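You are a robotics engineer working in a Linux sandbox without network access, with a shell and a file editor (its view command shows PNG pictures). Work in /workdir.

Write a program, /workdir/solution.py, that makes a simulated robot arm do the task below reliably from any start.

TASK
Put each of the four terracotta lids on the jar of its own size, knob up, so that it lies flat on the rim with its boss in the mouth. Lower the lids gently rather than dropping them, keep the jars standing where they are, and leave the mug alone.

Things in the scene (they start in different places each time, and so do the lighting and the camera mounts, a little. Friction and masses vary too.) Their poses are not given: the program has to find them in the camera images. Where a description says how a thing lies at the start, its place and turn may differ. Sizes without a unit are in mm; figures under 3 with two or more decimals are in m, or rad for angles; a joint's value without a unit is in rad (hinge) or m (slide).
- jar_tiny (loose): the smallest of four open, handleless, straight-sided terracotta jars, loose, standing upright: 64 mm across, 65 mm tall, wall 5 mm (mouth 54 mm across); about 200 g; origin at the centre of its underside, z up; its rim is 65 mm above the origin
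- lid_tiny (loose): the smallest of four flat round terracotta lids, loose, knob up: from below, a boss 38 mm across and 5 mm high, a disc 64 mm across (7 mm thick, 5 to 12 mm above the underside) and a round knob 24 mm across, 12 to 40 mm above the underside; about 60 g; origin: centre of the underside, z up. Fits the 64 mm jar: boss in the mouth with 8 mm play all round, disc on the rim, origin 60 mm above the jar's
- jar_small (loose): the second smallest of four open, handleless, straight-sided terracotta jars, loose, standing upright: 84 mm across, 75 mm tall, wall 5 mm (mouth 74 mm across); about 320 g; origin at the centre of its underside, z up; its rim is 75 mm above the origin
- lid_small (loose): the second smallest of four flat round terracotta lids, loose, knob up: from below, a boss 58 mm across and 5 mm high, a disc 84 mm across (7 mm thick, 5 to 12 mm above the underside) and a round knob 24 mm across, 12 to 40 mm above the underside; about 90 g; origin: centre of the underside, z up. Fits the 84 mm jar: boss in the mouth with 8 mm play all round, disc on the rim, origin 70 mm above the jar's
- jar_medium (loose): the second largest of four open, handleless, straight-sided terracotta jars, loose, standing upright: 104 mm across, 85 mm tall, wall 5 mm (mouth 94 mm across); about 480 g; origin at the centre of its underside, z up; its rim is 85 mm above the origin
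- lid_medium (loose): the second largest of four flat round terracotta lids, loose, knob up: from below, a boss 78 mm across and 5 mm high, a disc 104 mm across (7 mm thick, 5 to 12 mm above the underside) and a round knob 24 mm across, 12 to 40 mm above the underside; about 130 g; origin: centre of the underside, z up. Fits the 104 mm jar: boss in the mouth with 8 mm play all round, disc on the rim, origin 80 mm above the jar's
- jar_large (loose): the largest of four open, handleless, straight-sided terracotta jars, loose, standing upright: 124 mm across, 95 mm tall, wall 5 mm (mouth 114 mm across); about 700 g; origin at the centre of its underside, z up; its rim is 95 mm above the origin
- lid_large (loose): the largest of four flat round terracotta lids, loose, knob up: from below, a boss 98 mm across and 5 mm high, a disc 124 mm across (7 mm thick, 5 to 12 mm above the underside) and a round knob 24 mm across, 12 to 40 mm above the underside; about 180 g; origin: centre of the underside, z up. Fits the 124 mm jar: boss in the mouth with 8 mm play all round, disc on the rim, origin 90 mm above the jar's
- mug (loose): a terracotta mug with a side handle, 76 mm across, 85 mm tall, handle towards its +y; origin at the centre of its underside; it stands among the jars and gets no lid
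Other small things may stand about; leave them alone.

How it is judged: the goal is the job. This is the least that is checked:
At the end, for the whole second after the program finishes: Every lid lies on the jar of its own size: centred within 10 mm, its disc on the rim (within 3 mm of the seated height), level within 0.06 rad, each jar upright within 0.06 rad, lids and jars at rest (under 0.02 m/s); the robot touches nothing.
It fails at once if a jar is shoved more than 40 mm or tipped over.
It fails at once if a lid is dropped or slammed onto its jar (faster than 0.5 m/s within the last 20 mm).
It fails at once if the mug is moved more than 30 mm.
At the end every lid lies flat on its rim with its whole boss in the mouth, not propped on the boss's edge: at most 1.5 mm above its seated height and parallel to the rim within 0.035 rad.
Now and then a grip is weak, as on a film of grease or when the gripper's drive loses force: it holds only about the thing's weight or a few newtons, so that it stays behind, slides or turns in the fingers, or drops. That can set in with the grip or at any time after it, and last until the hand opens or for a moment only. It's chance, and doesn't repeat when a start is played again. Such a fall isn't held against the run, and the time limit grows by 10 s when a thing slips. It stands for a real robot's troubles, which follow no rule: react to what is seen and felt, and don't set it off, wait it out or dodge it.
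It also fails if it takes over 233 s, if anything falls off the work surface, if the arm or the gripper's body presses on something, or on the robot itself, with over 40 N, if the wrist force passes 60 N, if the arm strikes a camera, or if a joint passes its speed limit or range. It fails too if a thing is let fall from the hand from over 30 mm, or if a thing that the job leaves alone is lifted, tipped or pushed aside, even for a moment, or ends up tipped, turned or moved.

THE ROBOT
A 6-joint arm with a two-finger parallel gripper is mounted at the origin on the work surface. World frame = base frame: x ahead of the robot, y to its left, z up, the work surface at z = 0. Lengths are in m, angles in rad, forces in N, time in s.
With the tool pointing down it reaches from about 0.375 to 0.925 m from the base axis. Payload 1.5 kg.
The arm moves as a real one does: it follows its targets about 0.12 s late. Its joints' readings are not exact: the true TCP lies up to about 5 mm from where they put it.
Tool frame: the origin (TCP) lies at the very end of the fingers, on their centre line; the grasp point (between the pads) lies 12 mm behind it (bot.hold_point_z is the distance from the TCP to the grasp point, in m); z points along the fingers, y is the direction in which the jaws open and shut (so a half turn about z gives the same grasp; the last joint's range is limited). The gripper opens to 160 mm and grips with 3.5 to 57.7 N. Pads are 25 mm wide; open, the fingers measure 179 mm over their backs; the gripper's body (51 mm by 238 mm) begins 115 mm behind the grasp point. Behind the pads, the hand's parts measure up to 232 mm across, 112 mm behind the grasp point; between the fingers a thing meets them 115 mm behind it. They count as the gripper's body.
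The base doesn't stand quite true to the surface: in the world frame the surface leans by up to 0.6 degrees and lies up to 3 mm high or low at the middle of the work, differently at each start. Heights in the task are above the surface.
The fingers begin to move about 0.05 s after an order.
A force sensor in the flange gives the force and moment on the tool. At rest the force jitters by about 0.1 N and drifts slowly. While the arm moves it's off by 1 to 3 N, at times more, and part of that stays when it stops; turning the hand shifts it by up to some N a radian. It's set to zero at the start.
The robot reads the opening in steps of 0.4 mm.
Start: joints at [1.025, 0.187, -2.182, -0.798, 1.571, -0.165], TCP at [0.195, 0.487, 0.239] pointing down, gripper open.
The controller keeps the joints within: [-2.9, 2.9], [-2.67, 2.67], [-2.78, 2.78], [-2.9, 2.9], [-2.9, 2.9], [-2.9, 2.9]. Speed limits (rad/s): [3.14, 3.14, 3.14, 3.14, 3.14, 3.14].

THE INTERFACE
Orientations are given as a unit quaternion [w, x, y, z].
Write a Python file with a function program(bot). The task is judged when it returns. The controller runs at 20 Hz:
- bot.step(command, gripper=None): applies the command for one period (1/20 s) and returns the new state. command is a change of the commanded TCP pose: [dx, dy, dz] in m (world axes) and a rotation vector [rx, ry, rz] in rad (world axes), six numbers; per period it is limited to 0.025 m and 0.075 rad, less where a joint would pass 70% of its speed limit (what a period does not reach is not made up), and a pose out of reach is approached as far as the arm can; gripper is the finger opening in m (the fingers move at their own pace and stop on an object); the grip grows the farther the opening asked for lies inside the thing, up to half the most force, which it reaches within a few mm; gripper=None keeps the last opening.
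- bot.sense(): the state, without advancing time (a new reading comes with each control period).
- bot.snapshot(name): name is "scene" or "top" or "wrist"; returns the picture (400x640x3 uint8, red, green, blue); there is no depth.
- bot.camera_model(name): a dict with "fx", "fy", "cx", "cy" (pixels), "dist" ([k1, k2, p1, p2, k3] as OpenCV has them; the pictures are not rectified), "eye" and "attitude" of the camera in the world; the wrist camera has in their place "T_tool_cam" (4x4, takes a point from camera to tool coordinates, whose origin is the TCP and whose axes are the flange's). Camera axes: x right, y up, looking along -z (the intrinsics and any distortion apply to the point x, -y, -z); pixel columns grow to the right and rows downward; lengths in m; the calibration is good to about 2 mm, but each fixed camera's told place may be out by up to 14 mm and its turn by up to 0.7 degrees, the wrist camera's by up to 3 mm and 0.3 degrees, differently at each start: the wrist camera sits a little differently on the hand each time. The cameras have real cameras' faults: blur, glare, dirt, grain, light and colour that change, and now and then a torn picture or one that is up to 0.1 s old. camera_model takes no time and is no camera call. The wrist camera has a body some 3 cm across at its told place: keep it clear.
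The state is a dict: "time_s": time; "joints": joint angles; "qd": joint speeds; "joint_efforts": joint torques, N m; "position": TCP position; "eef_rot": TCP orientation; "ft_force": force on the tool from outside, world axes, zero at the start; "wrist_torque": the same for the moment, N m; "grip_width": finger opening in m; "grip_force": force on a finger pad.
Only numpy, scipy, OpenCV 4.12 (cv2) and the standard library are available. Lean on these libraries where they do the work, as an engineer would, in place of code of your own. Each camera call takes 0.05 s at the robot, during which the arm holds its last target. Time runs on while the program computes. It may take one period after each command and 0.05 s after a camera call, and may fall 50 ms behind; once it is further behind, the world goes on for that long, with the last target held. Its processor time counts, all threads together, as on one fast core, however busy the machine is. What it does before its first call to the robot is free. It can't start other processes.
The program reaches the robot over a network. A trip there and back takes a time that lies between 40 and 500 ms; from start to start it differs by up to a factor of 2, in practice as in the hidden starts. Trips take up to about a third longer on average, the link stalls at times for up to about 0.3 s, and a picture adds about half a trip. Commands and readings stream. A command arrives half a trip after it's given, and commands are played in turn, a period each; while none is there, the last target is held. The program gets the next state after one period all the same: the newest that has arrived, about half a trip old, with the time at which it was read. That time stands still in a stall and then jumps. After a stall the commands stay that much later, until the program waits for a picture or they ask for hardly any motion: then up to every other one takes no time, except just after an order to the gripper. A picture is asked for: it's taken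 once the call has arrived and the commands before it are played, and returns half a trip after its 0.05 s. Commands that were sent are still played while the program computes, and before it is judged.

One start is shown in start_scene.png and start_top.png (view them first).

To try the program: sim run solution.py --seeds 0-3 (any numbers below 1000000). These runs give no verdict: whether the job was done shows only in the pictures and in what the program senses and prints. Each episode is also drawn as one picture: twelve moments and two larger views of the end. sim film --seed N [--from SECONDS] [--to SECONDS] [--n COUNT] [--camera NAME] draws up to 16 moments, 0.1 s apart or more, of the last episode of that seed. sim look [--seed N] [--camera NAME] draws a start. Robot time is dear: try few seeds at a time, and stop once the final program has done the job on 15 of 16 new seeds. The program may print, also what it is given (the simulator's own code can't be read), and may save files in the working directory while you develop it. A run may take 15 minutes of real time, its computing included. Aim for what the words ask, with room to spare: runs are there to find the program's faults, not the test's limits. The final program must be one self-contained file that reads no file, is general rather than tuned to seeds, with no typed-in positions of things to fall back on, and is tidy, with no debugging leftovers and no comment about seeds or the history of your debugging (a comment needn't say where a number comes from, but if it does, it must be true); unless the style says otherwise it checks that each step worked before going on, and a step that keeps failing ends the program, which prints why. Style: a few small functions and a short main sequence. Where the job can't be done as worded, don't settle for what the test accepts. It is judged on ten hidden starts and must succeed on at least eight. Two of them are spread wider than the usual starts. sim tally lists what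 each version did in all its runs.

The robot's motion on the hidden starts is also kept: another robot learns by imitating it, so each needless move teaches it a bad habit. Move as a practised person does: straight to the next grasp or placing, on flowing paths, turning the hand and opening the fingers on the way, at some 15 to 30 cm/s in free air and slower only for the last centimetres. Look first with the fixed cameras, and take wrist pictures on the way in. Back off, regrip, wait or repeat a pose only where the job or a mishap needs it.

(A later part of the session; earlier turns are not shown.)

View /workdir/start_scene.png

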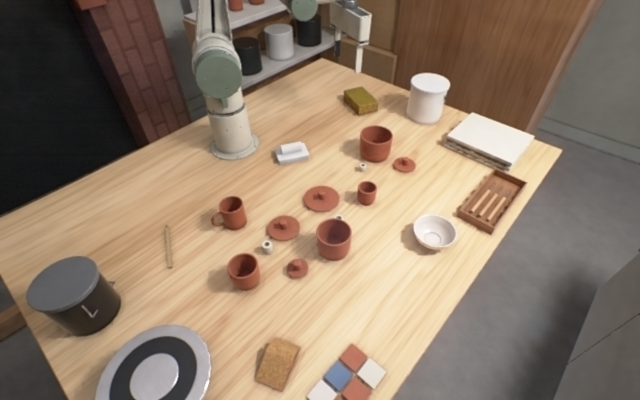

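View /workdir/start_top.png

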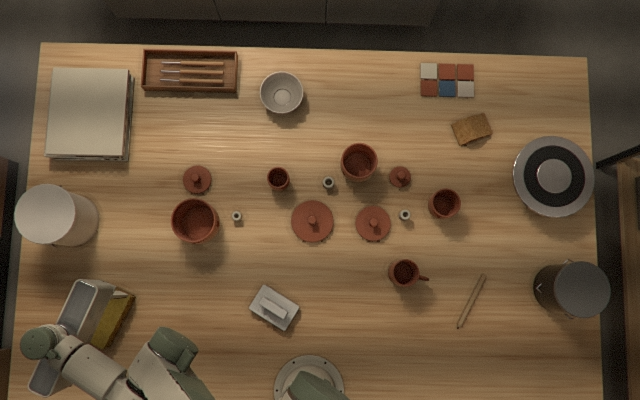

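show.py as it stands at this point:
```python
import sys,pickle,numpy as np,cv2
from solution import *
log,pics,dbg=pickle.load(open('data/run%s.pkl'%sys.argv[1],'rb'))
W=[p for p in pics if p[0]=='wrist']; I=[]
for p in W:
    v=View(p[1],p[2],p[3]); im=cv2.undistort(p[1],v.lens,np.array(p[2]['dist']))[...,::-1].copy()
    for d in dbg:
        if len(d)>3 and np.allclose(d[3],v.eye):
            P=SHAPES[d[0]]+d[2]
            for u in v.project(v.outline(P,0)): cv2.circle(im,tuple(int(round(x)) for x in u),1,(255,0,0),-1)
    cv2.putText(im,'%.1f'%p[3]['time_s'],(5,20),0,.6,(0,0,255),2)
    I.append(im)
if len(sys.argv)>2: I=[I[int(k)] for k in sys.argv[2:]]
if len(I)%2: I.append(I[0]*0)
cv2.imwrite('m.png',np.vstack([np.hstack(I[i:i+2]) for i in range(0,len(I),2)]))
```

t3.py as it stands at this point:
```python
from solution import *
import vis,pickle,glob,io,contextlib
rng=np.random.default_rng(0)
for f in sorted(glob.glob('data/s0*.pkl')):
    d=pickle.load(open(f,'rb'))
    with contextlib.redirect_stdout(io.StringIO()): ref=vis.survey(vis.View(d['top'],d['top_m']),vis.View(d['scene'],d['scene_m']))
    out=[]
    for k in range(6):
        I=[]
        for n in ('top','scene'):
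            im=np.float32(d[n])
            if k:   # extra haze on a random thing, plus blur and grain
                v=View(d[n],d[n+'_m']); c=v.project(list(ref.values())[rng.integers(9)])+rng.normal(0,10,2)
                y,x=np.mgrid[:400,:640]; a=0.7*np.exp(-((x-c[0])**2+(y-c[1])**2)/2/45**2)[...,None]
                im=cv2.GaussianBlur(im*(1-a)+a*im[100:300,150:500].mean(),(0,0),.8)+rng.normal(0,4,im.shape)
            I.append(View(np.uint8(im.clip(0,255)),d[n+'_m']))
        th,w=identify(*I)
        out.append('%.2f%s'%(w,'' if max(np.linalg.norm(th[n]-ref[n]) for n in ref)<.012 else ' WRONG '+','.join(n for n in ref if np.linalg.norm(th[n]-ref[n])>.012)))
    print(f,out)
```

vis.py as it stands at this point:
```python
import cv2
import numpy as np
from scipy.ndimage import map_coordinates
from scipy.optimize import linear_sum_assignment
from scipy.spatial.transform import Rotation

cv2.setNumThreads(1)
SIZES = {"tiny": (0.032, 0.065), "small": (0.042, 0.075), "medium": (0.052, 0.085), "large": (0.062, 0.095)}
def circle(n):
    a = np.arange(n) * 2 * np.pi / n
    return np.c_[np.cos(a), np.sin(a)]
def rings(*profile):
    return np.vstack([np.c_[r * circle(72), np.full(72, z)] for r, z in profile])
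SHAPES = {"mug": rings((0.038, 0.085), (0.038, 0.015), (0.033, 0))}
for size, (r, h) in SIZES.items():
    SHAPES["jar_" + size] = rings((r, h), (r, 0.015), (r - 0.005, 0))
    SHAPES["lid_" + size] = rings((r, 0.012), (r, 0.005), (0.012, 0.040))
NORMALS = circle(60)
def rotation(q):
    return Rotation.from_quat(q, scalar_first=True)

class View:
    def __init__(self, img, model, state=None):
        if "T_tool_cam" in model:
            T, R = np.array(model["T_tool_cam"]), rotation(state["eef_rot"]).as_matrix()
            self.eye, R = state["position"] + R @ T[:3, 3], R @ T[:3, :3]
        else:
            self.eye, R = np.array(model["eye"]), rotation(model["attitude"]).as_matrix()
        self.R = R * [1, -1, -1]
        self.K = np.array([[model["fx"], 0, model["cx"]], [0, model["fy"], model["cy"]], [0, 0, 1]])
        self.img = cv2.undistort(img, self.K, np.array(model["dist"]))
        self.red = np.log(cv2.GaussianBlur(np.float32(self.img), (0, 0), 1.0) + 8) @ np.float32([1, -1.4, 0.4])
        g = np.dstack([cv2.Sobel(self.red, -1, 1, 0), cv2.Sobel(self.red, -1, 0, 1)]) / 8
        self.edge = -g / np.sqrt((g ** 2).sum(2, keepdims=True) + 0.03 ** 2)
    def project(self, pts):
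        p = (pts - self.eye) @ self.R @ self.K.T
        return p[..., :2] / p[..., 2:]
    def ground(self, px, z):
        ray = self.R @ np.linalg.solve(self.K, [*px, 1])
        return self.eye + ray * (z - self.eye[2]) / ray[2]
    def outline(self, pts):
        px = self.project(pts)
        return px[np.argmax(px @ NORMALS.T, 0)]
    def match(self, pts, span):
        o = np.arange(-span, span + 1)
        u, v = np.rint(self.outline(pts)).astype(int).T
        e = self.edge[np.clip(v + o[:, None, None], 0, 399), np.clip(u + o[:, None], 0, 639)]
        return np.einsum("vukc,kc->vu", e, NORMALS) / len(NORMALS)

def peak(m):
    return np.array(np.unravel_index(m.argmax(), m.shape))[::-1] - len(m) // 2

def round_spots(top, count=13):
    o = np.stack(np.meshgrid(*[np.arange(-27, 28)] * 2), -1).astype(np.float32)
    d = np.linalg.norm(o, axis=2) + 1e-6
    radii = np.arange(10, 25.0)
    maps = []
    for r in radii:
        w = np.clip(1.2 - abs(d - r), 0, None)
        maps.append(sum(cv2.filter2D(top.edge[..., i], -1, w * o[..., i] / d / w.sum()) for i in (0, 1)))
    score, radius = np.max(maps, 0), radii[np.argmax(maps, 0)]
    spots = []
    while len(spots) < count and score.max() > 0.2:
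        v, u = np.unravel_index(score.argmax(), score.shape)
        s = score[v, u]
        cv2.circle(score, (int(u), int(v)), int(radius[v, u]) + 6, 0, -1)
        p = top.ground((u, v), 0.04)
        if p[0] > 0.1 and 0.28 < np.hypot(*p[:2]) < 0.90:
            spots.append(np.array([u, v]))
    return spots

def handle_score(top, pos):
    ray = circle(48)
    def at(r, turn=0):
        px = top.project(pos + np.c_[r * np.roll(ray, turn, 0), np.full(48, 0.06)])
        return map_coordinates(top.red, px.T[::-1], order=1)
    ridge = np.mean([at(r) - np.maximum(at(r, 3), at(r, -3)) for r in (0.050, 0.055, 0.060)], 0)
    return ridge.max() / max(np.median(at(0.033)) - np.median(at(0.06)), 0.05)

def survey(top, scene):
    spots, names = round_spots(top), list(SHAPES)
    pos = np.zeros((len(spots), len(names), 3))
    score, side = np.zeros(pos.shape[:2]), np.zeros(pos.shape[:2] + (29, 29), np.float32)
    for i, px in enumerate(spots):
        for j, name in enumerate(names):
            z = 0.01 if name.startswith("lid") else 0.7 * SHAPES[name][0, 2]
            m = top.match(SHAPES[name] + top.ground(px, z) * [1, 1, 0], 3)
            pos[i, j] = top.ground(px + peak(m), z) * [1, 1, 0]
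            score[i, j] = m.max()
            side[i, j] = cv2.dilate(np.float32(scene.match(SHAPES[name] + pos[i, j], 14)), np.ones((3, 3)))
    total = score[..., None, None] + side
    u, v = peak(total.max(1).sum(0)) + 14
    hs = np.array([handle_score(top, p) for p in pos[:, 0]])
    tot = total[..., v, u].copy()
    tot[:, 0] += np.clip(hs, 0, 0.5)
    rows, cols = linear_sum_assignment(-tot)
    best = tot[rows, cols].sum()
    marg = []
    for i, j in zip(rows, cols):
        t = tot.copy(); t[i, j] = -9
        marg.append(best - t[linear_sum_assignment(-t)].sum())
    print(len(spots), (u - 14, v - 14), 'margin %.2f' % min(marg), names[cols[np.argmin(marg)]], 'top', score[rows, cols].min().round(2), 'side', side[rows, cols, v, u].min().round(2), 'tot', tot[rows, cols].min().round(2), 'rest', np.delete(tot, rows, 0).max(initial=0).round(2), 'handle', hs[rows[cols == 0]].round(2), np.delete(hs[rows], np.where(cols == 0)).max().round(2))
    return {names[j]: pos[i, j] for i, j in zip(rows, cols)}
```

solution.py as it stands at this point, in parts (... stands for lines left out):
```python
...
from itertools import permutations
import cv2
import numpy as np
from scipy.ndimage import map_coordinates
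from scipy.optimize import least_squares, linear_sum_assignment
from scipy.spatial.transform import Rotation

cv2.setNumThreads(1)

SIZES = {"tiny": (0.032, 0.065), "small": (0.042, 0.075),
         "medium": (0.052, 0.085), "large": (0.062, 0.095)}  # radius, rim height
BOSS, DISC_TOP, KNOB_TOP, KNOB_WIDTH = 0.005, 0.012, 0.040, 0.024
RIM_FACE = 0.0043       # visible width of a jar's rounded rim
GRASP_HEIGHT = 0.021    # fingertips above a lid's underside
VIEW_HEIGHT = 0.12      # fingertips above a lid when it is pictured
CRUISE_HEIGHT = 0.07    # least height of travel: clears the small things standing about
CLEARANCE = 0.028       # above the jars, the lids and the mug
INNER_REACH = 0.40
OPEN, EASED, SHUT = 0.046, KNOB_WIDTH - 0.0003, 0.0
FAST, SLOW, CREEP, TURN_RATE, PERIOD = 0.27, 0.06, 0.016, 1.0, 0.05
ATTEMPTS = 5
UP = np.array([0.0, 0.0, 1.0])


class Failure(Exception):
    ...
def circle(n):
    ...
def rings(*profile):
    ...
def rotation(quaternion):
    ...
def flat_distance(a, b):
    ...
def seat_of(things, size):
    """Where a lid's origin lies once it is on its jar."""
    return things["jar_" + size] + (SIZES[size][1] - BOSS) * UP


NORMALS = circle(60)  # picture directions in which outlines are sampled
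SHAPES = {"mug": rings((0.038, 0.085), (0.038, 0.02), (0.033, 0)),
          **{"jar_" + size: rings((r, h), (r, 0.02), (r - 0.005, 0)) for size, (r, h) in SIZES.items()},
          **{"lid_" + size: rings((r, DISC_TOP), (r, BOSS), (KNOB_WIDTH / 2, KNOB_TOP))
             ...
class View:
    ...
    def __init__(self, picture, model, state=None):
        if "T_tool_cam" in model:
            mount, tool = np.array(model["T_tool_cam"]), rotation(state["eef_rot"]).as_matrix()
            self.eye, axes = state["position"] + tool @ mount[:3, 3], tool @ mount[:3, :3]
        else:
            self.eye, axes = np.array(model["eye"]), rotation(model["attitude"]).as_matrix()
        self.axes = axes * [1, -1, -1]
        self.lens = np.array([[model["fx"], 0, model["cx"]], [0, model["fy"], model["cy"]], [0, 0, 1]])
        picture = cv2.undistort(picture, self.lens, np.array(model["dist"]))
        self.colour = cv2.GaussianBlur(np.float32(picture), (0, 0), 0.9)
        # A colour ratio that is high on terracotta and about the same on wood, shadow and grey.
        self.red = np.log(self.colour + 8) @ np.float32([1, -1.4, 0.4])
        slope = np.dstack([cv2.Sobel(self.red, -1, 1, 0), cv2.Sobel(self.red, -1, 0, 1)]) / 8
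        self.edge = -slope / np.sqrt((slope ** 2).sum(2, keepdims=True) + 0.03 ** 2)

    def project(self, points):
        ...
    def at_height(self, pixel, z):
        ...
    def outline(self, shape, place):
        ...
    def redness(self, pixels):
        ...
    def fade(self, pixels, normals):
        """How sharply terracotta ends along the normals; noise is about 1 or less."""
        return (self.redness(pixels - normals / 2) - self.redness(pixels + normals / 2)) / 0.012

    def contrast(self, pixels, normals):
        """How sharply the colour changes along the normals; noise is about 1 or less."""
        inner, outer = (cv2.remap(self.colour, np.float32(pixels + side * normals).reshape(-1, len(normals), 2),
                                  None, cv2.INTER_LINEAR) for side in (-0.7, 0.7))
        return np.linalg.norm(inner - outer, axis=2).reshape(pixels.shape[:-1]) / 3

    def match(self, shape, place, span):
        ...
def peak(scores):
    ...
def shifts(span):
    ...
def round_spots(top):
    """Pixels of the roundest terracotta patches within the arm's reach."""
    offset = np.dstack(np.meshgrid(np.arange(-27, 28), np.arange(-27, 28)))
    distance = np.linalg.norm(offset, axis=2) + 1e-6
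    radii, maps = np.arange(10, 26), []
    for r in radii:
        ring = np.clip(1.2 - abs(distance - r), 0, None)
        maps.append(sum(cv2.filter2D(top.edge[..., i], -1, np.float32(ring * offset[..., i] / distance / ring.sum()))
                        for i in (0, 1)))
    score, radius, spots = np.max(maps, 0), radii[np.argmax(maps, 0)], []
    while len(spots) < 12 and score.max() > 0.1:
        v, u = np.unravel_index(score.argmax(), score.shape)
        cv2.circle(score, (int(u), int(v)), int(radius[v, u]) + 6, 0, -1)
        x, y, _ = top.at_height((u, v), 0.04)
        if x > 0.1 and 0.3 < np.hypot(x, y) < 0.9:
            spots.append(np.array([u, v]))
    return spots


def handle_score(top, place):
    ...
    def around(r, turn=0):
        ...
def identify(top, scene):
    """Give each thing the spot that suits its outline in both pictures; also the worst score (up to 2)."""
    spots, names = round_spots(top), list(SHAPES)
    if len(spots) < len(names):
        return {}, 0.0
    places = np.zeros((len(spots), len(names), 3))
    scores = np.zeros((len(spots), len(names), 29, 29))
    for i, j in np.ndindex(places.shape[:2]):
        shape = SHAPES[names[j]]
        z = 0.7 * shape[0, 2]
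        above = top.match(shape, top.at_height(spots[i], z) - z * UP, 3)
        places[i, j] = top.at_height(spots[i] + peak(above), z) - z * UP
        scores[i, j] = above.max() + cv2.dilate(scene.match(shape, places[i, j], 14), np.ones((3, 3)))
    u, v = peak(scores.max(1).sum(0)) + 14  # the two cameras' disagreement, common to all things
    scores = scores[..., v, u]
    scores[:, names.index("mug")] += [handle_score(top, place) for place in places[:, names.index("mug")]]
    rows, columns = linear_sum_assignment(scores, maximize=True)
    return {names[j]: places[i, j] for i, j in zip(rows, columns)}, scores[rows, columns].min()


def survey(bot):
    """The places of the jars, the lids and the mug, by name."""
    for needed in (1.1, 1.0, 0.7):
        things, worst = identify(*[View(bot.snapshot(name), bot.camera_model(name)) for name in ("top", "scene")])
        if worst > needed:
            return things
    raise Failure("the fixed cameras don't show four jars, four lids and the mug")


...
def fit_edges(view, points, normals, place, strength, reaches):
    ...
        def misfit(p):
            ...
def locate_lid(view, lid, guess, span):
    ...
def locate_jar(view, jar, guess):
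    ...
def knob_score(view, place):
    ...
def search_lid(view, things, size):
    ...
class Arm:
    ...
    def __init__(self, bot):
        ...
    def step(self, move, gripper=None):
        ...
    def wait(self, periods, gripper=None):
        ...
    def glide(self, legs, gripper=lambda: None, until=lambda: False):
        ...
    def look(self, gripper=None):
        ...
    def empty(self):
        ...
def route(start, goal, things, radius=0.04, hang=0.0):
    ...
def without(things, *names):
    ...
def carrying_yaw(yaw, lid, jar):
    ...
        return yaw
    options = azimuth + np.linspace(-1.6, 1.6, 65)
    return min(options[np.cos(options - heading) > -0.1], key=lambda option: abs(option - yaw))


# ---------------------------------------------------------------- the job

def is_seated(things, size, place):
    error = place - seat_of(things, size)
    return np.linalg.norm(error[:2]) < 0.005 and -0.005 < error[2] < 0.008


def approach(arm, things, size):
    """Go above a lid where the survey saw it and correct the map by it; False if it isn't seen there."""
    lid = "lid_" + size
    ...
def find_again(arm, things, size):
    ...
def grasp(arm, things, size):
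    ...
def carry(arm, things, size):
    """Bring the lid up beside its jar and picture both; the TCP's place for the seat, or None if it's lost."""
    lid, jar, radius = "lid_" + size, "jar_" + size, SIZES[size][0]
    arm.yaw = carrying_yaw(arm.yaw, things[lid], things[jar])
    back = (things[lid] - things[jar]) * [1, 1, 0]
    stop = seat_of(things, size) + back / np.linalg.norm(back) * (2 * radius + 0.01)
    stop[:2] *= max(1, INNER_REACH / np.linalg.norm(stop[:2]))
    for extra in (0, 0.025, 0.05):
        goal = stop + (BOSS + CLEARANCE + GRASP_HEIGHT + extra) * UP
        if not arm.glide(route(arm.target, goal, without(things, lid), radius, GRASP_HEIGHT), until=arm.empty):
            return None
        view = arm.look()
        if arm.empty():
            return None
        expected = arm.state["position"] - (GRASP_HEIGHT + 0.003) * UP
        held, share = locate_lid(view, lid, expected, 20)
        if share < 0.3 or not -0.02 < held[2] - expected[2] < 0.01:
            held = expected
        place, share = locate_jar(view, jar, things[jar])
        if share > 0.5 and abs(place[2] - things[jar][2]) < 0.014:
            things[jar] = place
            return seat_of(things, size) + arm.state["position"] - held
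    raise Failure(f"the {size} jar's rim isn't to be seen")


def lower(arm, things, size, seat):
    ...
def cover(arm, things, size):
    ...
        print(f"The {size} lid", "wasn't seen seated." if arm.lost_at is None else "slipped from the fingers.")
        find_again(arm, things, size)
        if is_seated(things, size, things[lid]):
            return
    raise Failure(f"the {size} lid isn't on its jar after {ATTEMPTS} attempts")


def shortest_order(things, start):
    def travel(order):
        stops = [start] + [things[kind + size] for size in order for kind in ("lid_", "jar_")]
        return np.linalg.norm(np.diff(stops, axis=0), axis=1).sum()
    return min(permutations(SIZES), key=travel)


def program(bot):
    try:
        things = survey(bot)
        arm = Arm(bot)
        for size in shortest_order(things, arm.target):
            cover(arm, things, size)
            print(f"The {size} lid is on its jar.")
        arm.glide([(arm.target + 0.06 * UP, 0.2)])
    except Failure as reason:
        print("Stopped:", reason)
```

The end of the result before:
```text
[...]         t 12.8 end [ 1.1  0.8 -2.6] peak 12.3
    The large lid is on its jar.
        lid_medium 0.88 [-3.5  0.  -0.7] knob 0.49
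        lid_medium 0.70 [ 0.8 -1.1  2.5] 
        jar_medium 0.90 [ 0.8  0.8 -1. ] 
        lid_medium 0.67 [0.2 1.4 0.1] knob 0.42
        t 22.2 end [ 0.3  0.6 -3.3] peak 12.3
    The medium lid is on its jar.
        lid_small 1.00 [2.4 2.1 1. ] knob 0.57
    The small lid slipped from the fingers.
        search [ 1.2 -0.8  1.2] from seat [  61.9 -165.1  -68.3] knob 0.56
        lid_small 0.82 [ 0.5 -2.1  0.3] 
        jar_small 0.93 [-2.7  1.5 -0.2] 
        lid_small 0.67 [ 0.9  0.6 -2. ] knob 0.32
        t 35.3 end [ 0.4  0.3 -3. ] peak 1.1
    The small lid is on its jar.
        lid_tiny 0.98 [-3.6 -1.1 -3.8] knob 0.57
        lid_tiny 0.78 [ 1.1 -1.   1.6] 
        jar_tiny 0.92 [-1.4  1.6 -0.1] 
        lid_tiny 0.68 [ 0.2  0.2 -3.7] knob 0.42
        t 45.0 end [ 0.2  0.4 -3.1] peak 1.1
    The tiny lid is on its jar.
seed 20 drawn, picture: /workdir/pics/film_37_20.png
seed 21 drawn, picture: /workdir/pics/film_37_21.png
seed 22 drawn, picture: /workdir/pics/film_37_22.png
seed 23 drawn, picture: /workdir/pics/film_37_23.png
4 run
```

```bash
cd /workdir; python3 show.py 20 9 10 11 12; python3 - <<'E'
import pickle,numpy as np,cv2
np.set_printoptions(precision=1,suppress=True,linewidth=200)
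log,pics,dbg=pickle.load(open('/workdir/data/run20.pkl','rb'))
a,b=pics[12][4],pics[14][4]
for l in log[a+30:b-15:2]:
    s=l[2]; print(round(s['time_s'],2),l[1],s['position']*1e3,s['ft_force'],s['grip_width'],round(s['grip_force'],1))
I=[pics[k][1][140:320,240:440] for k in (13,14)]+[pics[12][1][140:320,130:330]]
z=cv2.resize(np.hstack(I)[...,::-1],(1280,384),interpolation=cv2.INTER_CUBIC)
cv2.imwrite('m.png',np.vstack([cv2.imread('m.png'),z]))
E
```

View /workdir/m.png

View /workdir/pics/film_37_20.png

```text
42.02 0.0237 [ 410.5 -251.8   97.3] [ 4.4 -8.1  0.2] 0.023552 28.8
42.1 0.0237 [ 409.9 -251.3   94.7] [ 4.2 -7.3 -0.8] 0.023552 28.8
42.2 0.0237 [ 409.8 -251.1   92.8] [ 4.2 -8.  -0.1] 0.023552 28.8
42.23 0.0237 [ 409.8 -251.1   92.4] [ 4.2 -8.1 -0.3] 0.023552 28.8
42.42 0.0237 [ 409.6 -250.9   89. ] [ 5.  -7.7  0.1] 0.023552 28.8
42.52 0.0237 [ 409.5 -250.8   87.3] [ 4.2 -7.5 -0.2] 0.023552 28.8
42.62 0.0237 [ 409.4 -250.8   85.7] [ 4.2 -7.3 -0.2] 0.023552 28.8
42.72 0.0237 [ 409.4 -250.7   84.1] [ 4.5 -7.2  0.1] 0.023552 15.1
42.82 0.0237 [ 409.4 -250.7   82.5] [ 4.9 -7.1 -0.2] 0.02392 5.5
42.86 0.0237 [ 409.4 -250.7   81.8] [ 4.1 -7.8 -0.1] 0.02392 5.3
42.96 None [ 409.4 -250.7   80.2] [ 4.4 -7.7 -0.6] 0.02392 5.3
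43.08 0.046 [ 410.1 -251.5   79.4] [ 1.5 -5.4 11.3] 0.02392 5.1
43.18 0.046 [ 410.3 -252.1   78.2] [ 1.1 -5.5 11.1] 0.02392 5.1
44.01 0.046 [ 410.7 -253.8   75.2] [ 0.1 -7.7 15.8] 0.045632 7.8
44.11 0.046 [ 410.7 -253.8   75.2] [ 0.3 -7.6 15.7] 0.045632 7.8
```

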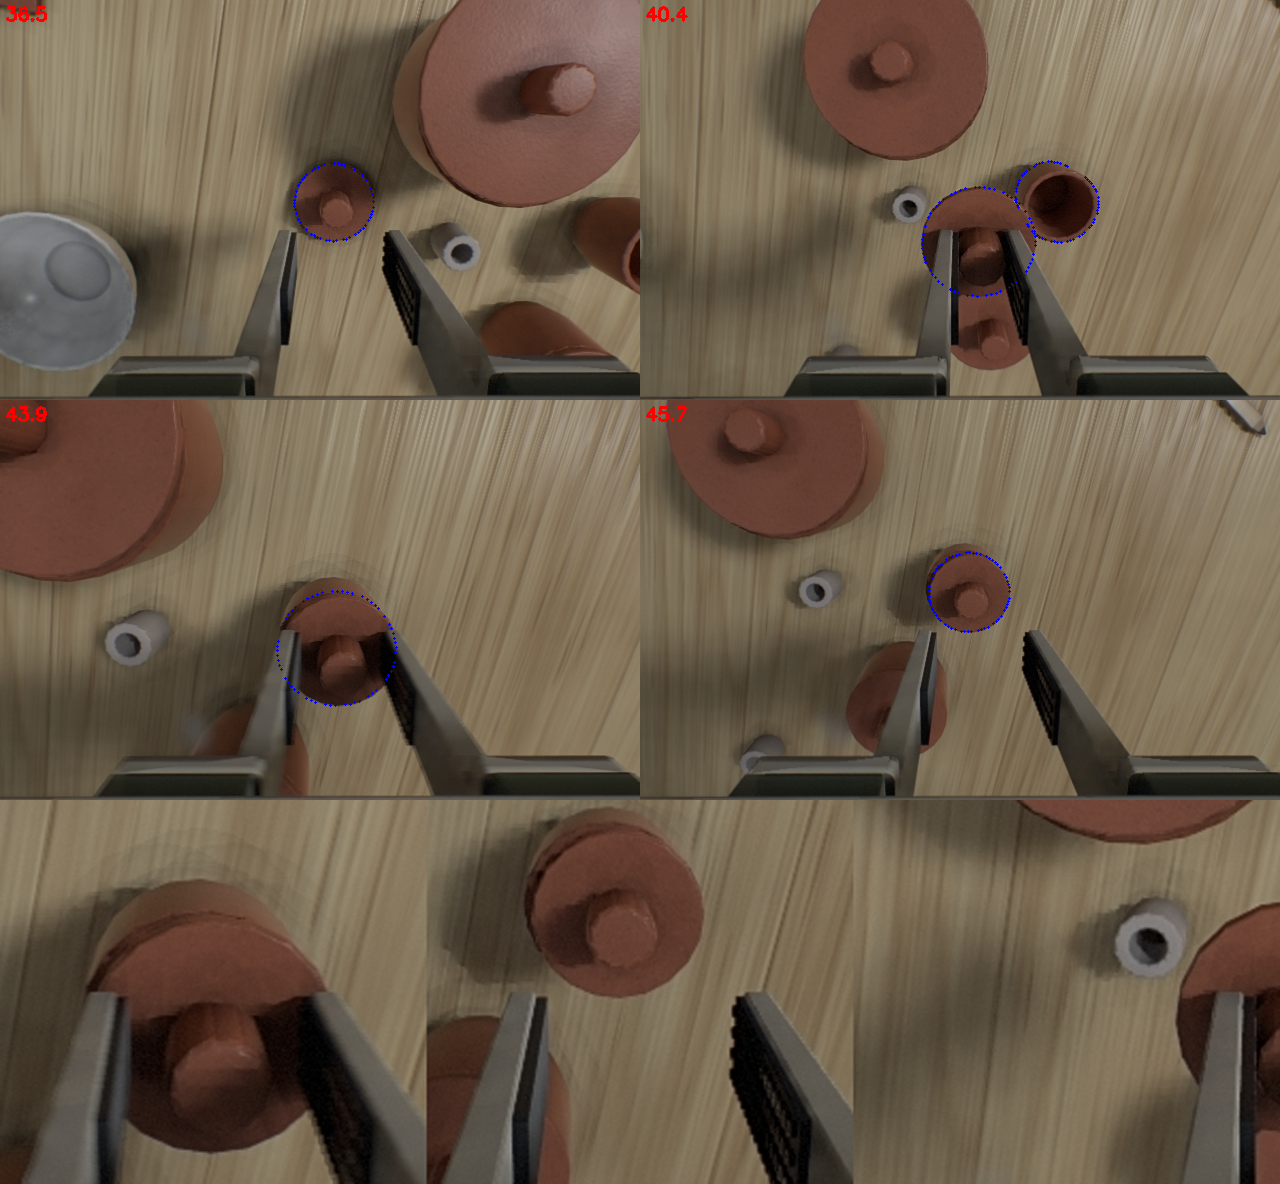

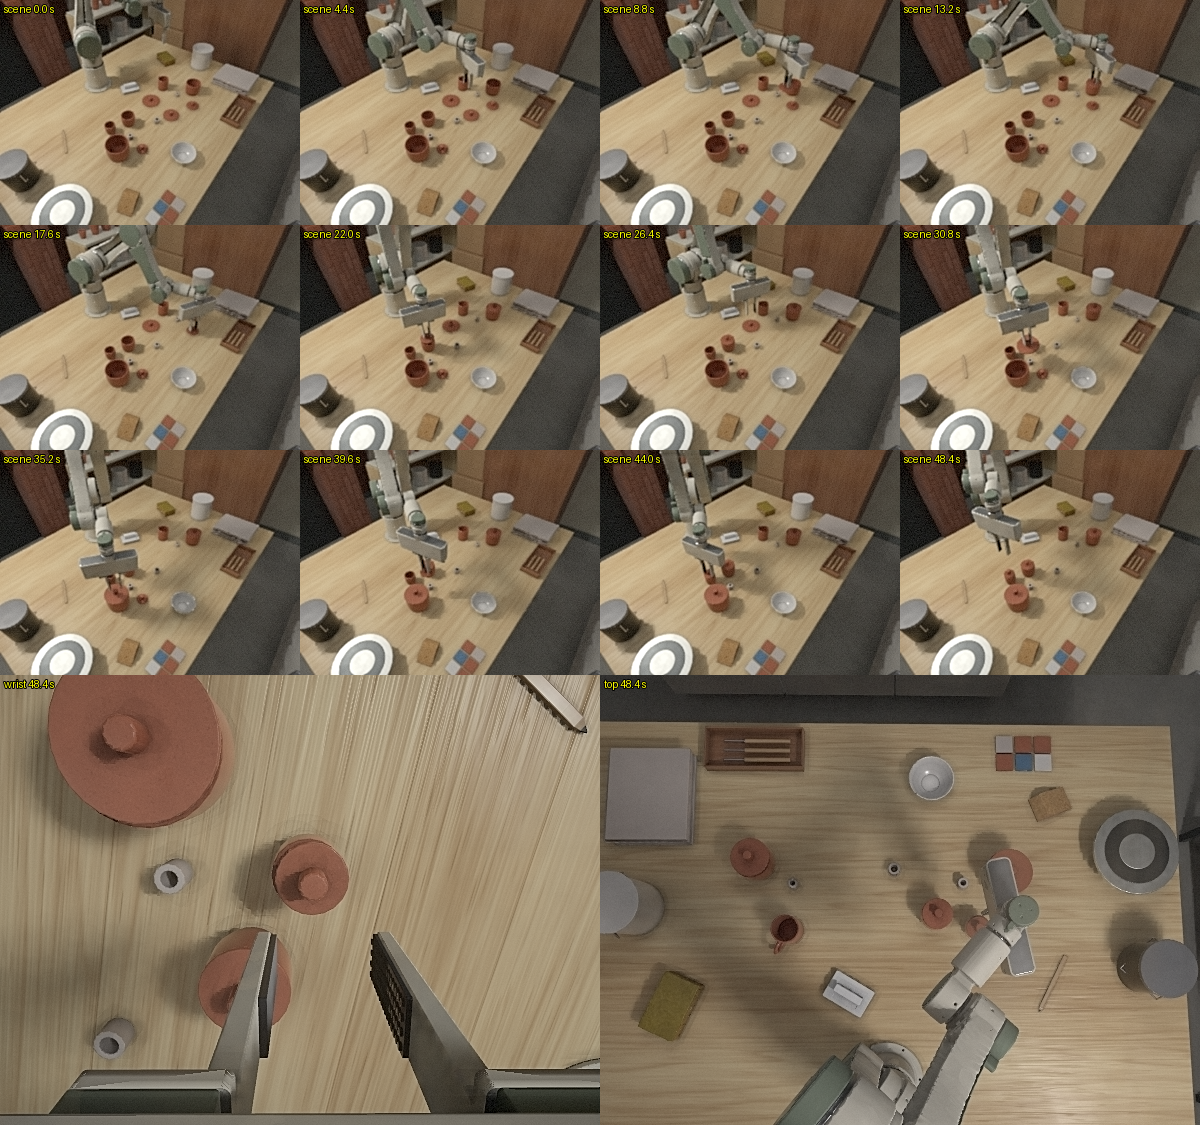

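```bash
cd /workdir; cat > t4.py <<'E'
import sys,pickle,glob,numpy as np,cv2
from multiprocessing import Pool
src=open('solution.py').read()
def load(*reps):
    s=src
    for a,b in reps:
        assert a in s,a; s=s.replace(a,b)
    g={}; exec(s,g); return g
base=load(); D=[]
for f in sorted(glob.glob('data/s0*.pkl')):
    d=pickle.load(open(f,'rb')); D.append([(d[n],d[n+'_m']) for n in ('top','scene')])
for k in (20,21,22,23):
    p=pickle.load(open('data/run%d.pkl'%k,'rb'))[1]; D.append([(q[1],q[2]) for q in p[:2]])
V={'base':[], 'c.02':[('0.03 ** 2','0.02 ** 2')], 'c.012':[('0.03 ** 2','0.012 ** 2')],
 'c.02n18':[('0.03 ** 2','0.02 ** 2'),('len(spots) < 12','len(spots) < 18')],
 'c.015blur':[('0.03 ** 2','0.015 ** 2'),('slope = np.dstack([cv2.Sobel(self.red, -1, 1, 0), cv2.Sobel(self.red, -1, 0, 1)]) / 8','slope = cv2.GaussianBlur(np.dstack([cv2.Sobel(self.red, -1, 1, 0), cv2.Sobel(self.red, -1, 0, 1)]) / 8,(0,0),1.0)')],
 'c.01blur':[('0.03 ** 2','0.008 ** 2'),('slope = np.dstack([cv2.Sobel(self.red, -1, 1, 0), cv2.Sobel(self.red, -1, 0, 1)]) / 8','slope = cv2.GaussianBlur(np.dstack([cv2.Sobel(self.red, -1, 1, 0), cv2.Sobel(self.red, -1, 0, 1)]) / 8,(0,0),1.0)')]}
G={k:load(*v) for k,v in V.items()}
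def job(i):
    d=D[i]; rng=np.random.default_rng(i); ref,_=base['identify'](*[base['View'](*x) for x in d]); R={k:[] for k in G}
    for t in range(6):
        I=[]
        for im,m in d:
            im=np.float32(im)
            if t:
                c=base['View'](np.uint8(im),m).project(list(ref.values())[rng.integers(9)])+rng.normal(0,10,2)
                y,x=np.mgrid[:400,:640]; a=0.75*np.exp(-((x-c[0])**2+(y-c[1])**2)/2/45**2)[...,None]
                im=cv2.GaussianBlur(im*(1-a)+a*im[100:300,150:500].mean(),(0,0),.7)+rng.normal(0,3,im.shape)
            I.append((np.uint8(im.clip(0,255)),m))
        for k,g in G.items():
            th,w=g['identify'](*[g['View'](*x) for x in I])
            R[k].append((t,w,not th or max(np.linalg.norm(th[n]-ref[n]) for n in ref)>.02))
    return R
with Pool(4) as p: out=p.map(job,range(len(D)))
for k in G:
    a=np.array([r for o in out for r in o[k]],float); bad=a[:,2]>0
    print(k,'wrong',int(bad.sum()),'/',len(a),'clean wrong',int(bad[a[:,0]==0].sum()),'clean min %.2f'%a[a[:,0]==0,1].min(),'ok pct',np.percentile(a[~bad,1],[0,5,25]).round(2),'wrong w',np.sort(a[bad,1]).round(2))
E
time python3 t4.py
```

```text
base wrong 6 / 132 clean wrong 0 clean min 1.19 ok pct [0.66 0.84 1.06] wrong w [0.31 0.34 0.35 0.36 0.76 0.83]
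c.02 wrong 4 / 132 clean wrong 0 clean min 1.39 ok pct [0.86 1.07 1.24] wrong w [0.37 0.38 0.84 0.97]
c.012 wrong 3 / 132 clean wrong 0 clean min 1.58 ok pct [1.09 1.28 1.42] wrong w [0.47 0.54 0.86]
c.02n18 wrong 1 / 132 clean wrong 0 clean min 1.39 ok pct [0.85 1.06 1.21] wrong w [0.58]
c.015blur wrong 2 / 132 clean wrong 0 clean min 1.45 ok pct [1.   1.18 1.35] wrong w [0.32 0.37]
c.01blur wrong 1 / 132 clean wrong 0 clean min 1.56 ok pct [1.24 1.41 1.58] wrong w [0.55]

real	1m47.334s
user	6m24.966s
sys	0m4.081s
```

```bash
cd /workdir; python3 - <<'E'
s=open('solution.py').read()
for a,b in [('0.03 ** 2','0.015 ** 2'),('len(spots) < 12','len(spots) < 16'),('(1.1, 1.0, 0.7)','(1.2, 1.1, 0.9)'),('GRASP_HEIGHT = 0.021 ','GRASP_HEIGHT = 0.023 '),('(GRASP_HEIGHT + 0.003) * UP','(GRASP_HEIGHT + 0.002) * UP')]:
    assert s.count(a)==1,a; s=s.replace(a,b)
open('solution.py','w').write(s)
E
cat > t5.py <<'E'
import pickle,glob,numpy as np,time
import solution as S
src=open('solution.py').read()
g={}; exec(src.replace('< 0.9:','< 0.98:').replace('    rows, columns = linear','    global SC; SC=(scores,places)\n    rows, columns = linear'),g)
D=[]
for f in sorted(glob.glob('data/s0*.pkl')):
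    d=pickle.load(open(f,'rb')); D.append([(d[n],d[n+'_m']) for n in ('top','scene')])
for d in D:
    t=time.time(); ref,w=S.identify(*[S.View(*x) for x in d]); t=time.time()-t
    th,_=g['identify'](*[g['View'](*x) for x in d]); sc,pl=g['SC']
    r,c=S.linear_sum_assignment(-sc); m=[]
    for i,j in zip(r,c):
        q=sc.copy(); q[i,j]=-9; m.append(sc[r,c].sum()-q[S.linear_sum_assignment(-q)].sum())
    rest=np.delete(np.arange(len(sc)),r); k=rest[sc[rest].max(1).argmax()]
    print('%.2f %.2fs'%(w,t),max(np.linalg.norm(th[n]-ref[n]) for n in ref).round(3),'margin %.2f'%min(m),list(S.SHAPES)[c[np.argmin(m)]],'rival %.2f r %.3f'%(sc[k].max(),np.linalg.norm(pl[k,2,:2])))
worst=0;n=0
for k in (4,5,6,7,20,21,22,23):
    log,pics,dbg=pickle.load(open('data/run%d.pkl'%k,'rb'))
    for p in pics[2:]:
        v=S.View(*p[1:4])
        for name,guess,pos,eye in dbg:
            if np.allclose(eye,v.eye):
                q,sh=S.locate_jar(v,name,guess) if name[0]=='j' else S.locate_lid(v,name,guess,50 if v.eye[2]-guess[2]>.26 else 20)
                e=np.linalg.norm(q-pos); n+=1
                if e>.0015: print(k,name,p[3]['time_s'],((q-pos)*1e3).round(1),sh)
print(n)
E
python3 t5.py
```

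```text
1.65 0.52s 0.0 margin 0.56 jar_small rival 1.36 r 0.959
1.50 0.47s 0.0 margin 0.12 lid_tiny rival 1.70 r 0.939
1.84 0.48s 0.0 margin 0.27 lid_tiny rival 1.65 r 0.965
1.71 0.46s 0.0 margin 0.25 lid_tiny rival 1.68 r 0.958
1.82 0.48s 0.0 margin 0.30 lid_tiny rival 1.65 r 0.925
1.73 0.47s 0.0 margin 0.24 lid_tiny rival 1.66 r 0.922
1.90 0.48s 0.0 margin 0.12 lid_tiny rival 1.79 r 0.939
1.74 0.46s 0.0 margin 0.24 lid_tiny rival 1.67 r 0.947
1.84 0.47s 0.0 margin 0.17 lid_tiny rival 1.75 r 0.936
1.80 0.47s 0.0 margin 0.23 lid_tiny rival 1.70 r 0.958
1.71 0.45s 0.0 margin 0.23 lid_tiny rival 1.71 r 0.926
1.61 0.48s 0.0 margin 0.19 lid_tiny rival 1.75 r 0.915
1.83 0.47s 0.0 margin 0.19 lid_tiny rival 1.72 r 0.948
1.60 0.46s 0.0 margin 0.35 lid_tiny rival 1.54 r 0.969
1.91 0.45s 0.0 margin 0.22 lid_tiny rival 1.73 r 0.937
1.88 0.44s 0.0 margin 0.32 lid_tiny rival 1.62 r 0.933
1.69 0.46s 0.0 margin 0.20 lid_tiny rival 1.70 r 0.945
1.71 0.46s 0.0 margin 0.47 jar_small rival 1.45 r 0.923
20 lid_tiny 45.725 [ 0.8 -1.2  3.9] 0.6833333333333333
115
```

```bash
cd /workdir; python3 - <<'E'
s=open('solution.py').read()
for a,b in [('np.hypot(x, y) < 0.9:','np.hypot(x, y) < 0.89:'),
 ('How sharply terracotta ends along the normals; noise is about 1 or less.','How sharply terracotta ends along the normals; over 1 counts as an edge.'),
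 ('How sharply the colour changes along the normals; noise is about 1 or less.','How sharply the colour changes along the normals; over 1 counts as an edge.'),
 ('        arm.glide([(arm.target + 0.06 * UP, 0.2)])\n','        arm.glide([(np.r_[arm.target[:2], max(arm.target[2], PARK_HEIGHT)], 0.2)])\n'),
 ('INNER_REACH = 0.40\n','PARK_HEIGHT = 0.17\nINNER_REACH = 0.40      # paths keep this far from the base axis\n'),
 ('def is_seated(things, size, place):\n','def is_seated(things, size, place):\n    """Whether a lid at this place has its boss well inside its jar\'s mouth."""\n'),
 ('def shortest_order(things, start):\n','def shortest_order(things, start):\n    """The order of the sizes that needs the least travel."""\n')]:
    assert s.count(a)==1,a; s=s.replace(a,b)
open('solution.py','w').write(s)
E
sim run solution.py --seeds 100-107 | grep -v 'is on its jar' ; sed -n '/^# -* the job/,$p' solution.py
```

```text
seed 100: ran (45.76 s, 0.57 s of it while the program computed)
  peaks (forces smoothed over 0.04 s; joint_speed as a share of its limit): {'wrist_N': 9.05, 'joint_speed': 0.33}
  printed:
seed 101: ran (46.5 s, 0.57 s of it while the program computed)
  peaks (forces smoothed over 0.04 s; joint_speed as a share of its limit): {'wrist_N': 11.48, 'joint_speed': 0.34}
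  printed:
seed 102: ran (48.84 s, 0.71 s of it while the program computed)
  peaks (forces smoothed over 0.04 s; joint_speed as a share of its limit): {'wrist_N': 11.18, 'joint_speed': 0.44}
  printed:
seed 103: ran (46.12 s, 0.58 s of it while the program computed)
  peaks (forces smoothed over 0.04 s; joint_speed as a share of its limit): {'wrist_N': 10.62, 'joint_speed': 0.25}
  printed:
seed 104: ran (49.01 s, 0.64 s of it while the program computed)
  peaks (forces smoothed over 0.04 s; joint_speed as a share of its limit): {'wrist_N': 9.74, 'joint_speed': 0.26}
  printed:
seed 105: ran (51.36 s, 0.67 s of it while the program computed)
  peaks (forces smoothed over 0.04 s; joint_speed as a share of its limit): {'wrist_N': 11.98, 'joint_speed': 0.24}
  printed:
seed 106: ran (46.16 s, 0.87 s of it while the program computed)
  peaks (forces smoothed over 0.04 s; joint_speed as a share of its limit): {'wrist_N': 11.36, 'joint_speed': 0.3}
  printed:
    The tiny lid wasn't seen seated.
seed 107: ran (42.87 s, 0.53 s of it while the program computed)
  peaks (forces smoothed over 0.04 s; joint_speed as a share of its limit): {'wrist_N': 10.17, 'joint_speed': 0.25}
  printed:
seed 100 drawn, picture: /workdir/pics/film_45_100.png
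seed 101 drawn, picture: /workdir/pics/film_45_101.png
seed 102 drawn, picture: /workdir/pics/film_45_102.png
seed 103 drawn, picture: /workdir/pics/film_45_103.png
seed 104 drawn, picture: /workdir/pics/film_45_104.png
seed 105 drawn, picture: /workdir/pics/film_45_105.png
seed 106 drawn, picture: /workdir/pics/film_45_106.png
seed 107 drawn, picture: /workdir/pics/film_45_107.png
8 run
# ---------------------------------------------------------------- the job

def is_seated(things, size, place):
    """Whether a lid at this place has its boss well inside its jar's mouth."""
    error = place - seat_of(things, size)
    return np.linalg.norm(error[:2]) < 0.005 and -0.005 < error[2] < 0.008


def approach(arm, things, size):
    """Go above a lid where the survey saw it and correct the map by it; False if it isn't seen there."""
    lid = "lid_" + size
    arm.yaw = carrying_yaw(arm.yaw, things[lid], things["jar_" + size])
    arm.glide(route(arm.target, things[lid] + VIEW_HEIGHT * UP, things), lambda: OPEN)
    place, share = locate_lid(arm.look(), lid, things[lid], 50)
    error = place - things[lid]
    if share < 0.5 or abs(error[2]) > 0.016:
        return False
    for name in things:
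        things[name] = things[name] + error * [1, 1, 0.5]
    things[lid] = place
    return True


def find_again(arm, things, size):
    """Look for a lid from higher up, above where it was last known."""
    lid, surface = "lid_" + size, things["jar_" + size][2]
    for height in (0.18, 0.24, 0.32):
        arm.glide(route(arm.target, np.r_[things[lid][:2], height], without(things, lid)), lambda: OPEN)
        view = arm.look()
        place = search_lid(view, things, size)
        if place is not None:
            if place[2] < surface + 0.008:
                place = view.at_height(view.project(place), surface)
            things[lid] = place
            return
    raise Failure(f"the {size} lid isn't to be seen lying knob up")


def grasp(arm, things, size):
    """Come down around the knob and shut the fingers; feel the way if the lid lies on something."""
    lid, free = "lid_" + size, arm.state["ft_force"][2]
    hold = things[lid] + GRASP_HEIGHT * UP
    legs = route(arm.target, hold + 0.07 * UP, without(things, lid), radius=0.02)
    if things[lid][2] < things["jar_" + size][2] + 0.01:
        legs += [(hold + 0.015 * UP, 0.2), (hold, SLOW)]
    else:
        legs += [(hold + 0.024 * UP, 0.15), (hold, 0.01)]
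    if not arm.glide(legs, until=lambda: arm.state["ft_force"][2] > free + 10):
        arm.glide([(arm.state["position"] + 0.002 * UP, SLOW)])
    arm.wait(1)
    arm.wait(6, SHUT)


def carry(arm, things, size):
    """Bring the lid up beside its jar and picture both; the TCP's place for the seat, or None if it's lost."""
    lid, jar, radius = "lid_" + size, "jar_" + size, SIZES[size][0]
    arm.yaw = carrying_yaw(arm.yaw, things[lid], things[jar])
    back = (things[lid] - things[jar]) * [1, 1, 0]
    stop = seat_of(things, size) + back / np.linalg.norm(back) * (2 * radius + 0.01)
    stop[:2] *= max(1, INNER_REACH / np.linalg.norm(stop[:2]))
    for extra in (0, 0.025, 0.05):
        goal = stop + (BOSS + CLEARANCE + GRASP_HEIGHT + extra) * UP
        if not arm.glide(route(arm.target, goal, without(things, lid), radius, GRASP_HEIGHT), until=arm.empty):
            return None
        view = arm.look()
        if arm.empty():
            return None
        expected = arm.state["position"] - (GRASP_HEIGHT + 0.002) * UP
        held, share = locate_lid(view, lid, expected, 20)
        if share < 0.3 or not -0.02 < held[2] - expected[2] < 0.01:
            held = expected
        place, share = locate_jar(view, jar, things[jar])
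        if share > 0.5 and abs(place[2] - things[jar][2]) < 0.014:
            things[jar] = place
            return seat_of(things, size) + arm.state["position"] - held
    raise Failure(f"the {size} jar's rim isn't to be seen")


def lower(arm, things, size, seat):
    """Set the lid on its jar and let go; True if it is then seen seated."""
    lid = "lid_" + size
    legs = route(arm.target, seat + (BOSS + CLEARANCE) * UP, without(things, lid, "jar_" + size),
                 SIZES[size][0], seat[2] - seat_of(things, size)[2])
    # Readings come late. So the hand creeps once its tips could meet the knob of a lost lid, and
    # the grip is eased at the very end, so that the knob slides before the rim is pressed hard.
    legs += [(seat + 0.020 * UP, SLOW), (seat - 0.0035 * UP, CREEP)]
    if not arm.glide(legs, lambda: EASED if arm.target[2] < seat[2] + 0.010 else None, arm.empty):
        return False
    arm.wait(1)
    view = arm.look(OPEN)
    if arm.state["grip_width"] < KNOB_WIDTH + 0.004:
        raise Failure("the fingers don't open")
    place, share = locate_lid(view, lid, seat_of(things, size), 25)
    return share > 0.3 and knob_score(view, place) > 0.25 and is_seated(things, size, place)


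def cover(arm, things, size):
    """Get one lid onto its jar, trying again from wherever it lies after a mishap."""
    lid = "lid_" + size
    if not approach(arm, things, size):
        find_again(arm, things, size)
    for _ in range(ATTEMPTS):
        grasp(arm, things, size)
        arm.lost_at = None
        seat = carry(arm, things, size)
        seated = seat is not None and lower(arm, things, size, seat)
        things[lid] = seat_of(things, size) if arm.lost_at is None else np.r_[arm.lost_at[:2], things[lid][2]]
        if seated:
            return
        print(f"The {size} lid", "wasn't seen seated." if arm.lost_at is None else "slipped from the fingers.")
        find_again(arm, things, size)
        if is_seated(things, size, things[lid]):
            return
    raise Failure(f"the {size} lid isn't on its jar after {ATTEMPTS} attempts")


def shortest_order(things, start):
    """The order of the sizes that needs the least travel."""
    def travel(order):
        stops = [start] + [things[kind + size] for size in order for kind in ("lid_", "jar_")]
        return np.linalg.norm(np.diff(stops, axis=0), axis=1).sum()
    return min(permutations(SIZES), key=travel)


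def program(bot):
    try:
        things = survey(bot)
        arm = Arm(bot)
        for size in shortest_order(things, arm.target):
            cover(arm, things, size)
            print(f"The {size} lid is on its jar.")
        arm.glide([(np.r_[arm.target[:2], max(arm.target[2], PARK_HEIGHT)], 0.2)])
    except Failure as reason:
        print("Stopped:", reason)
```

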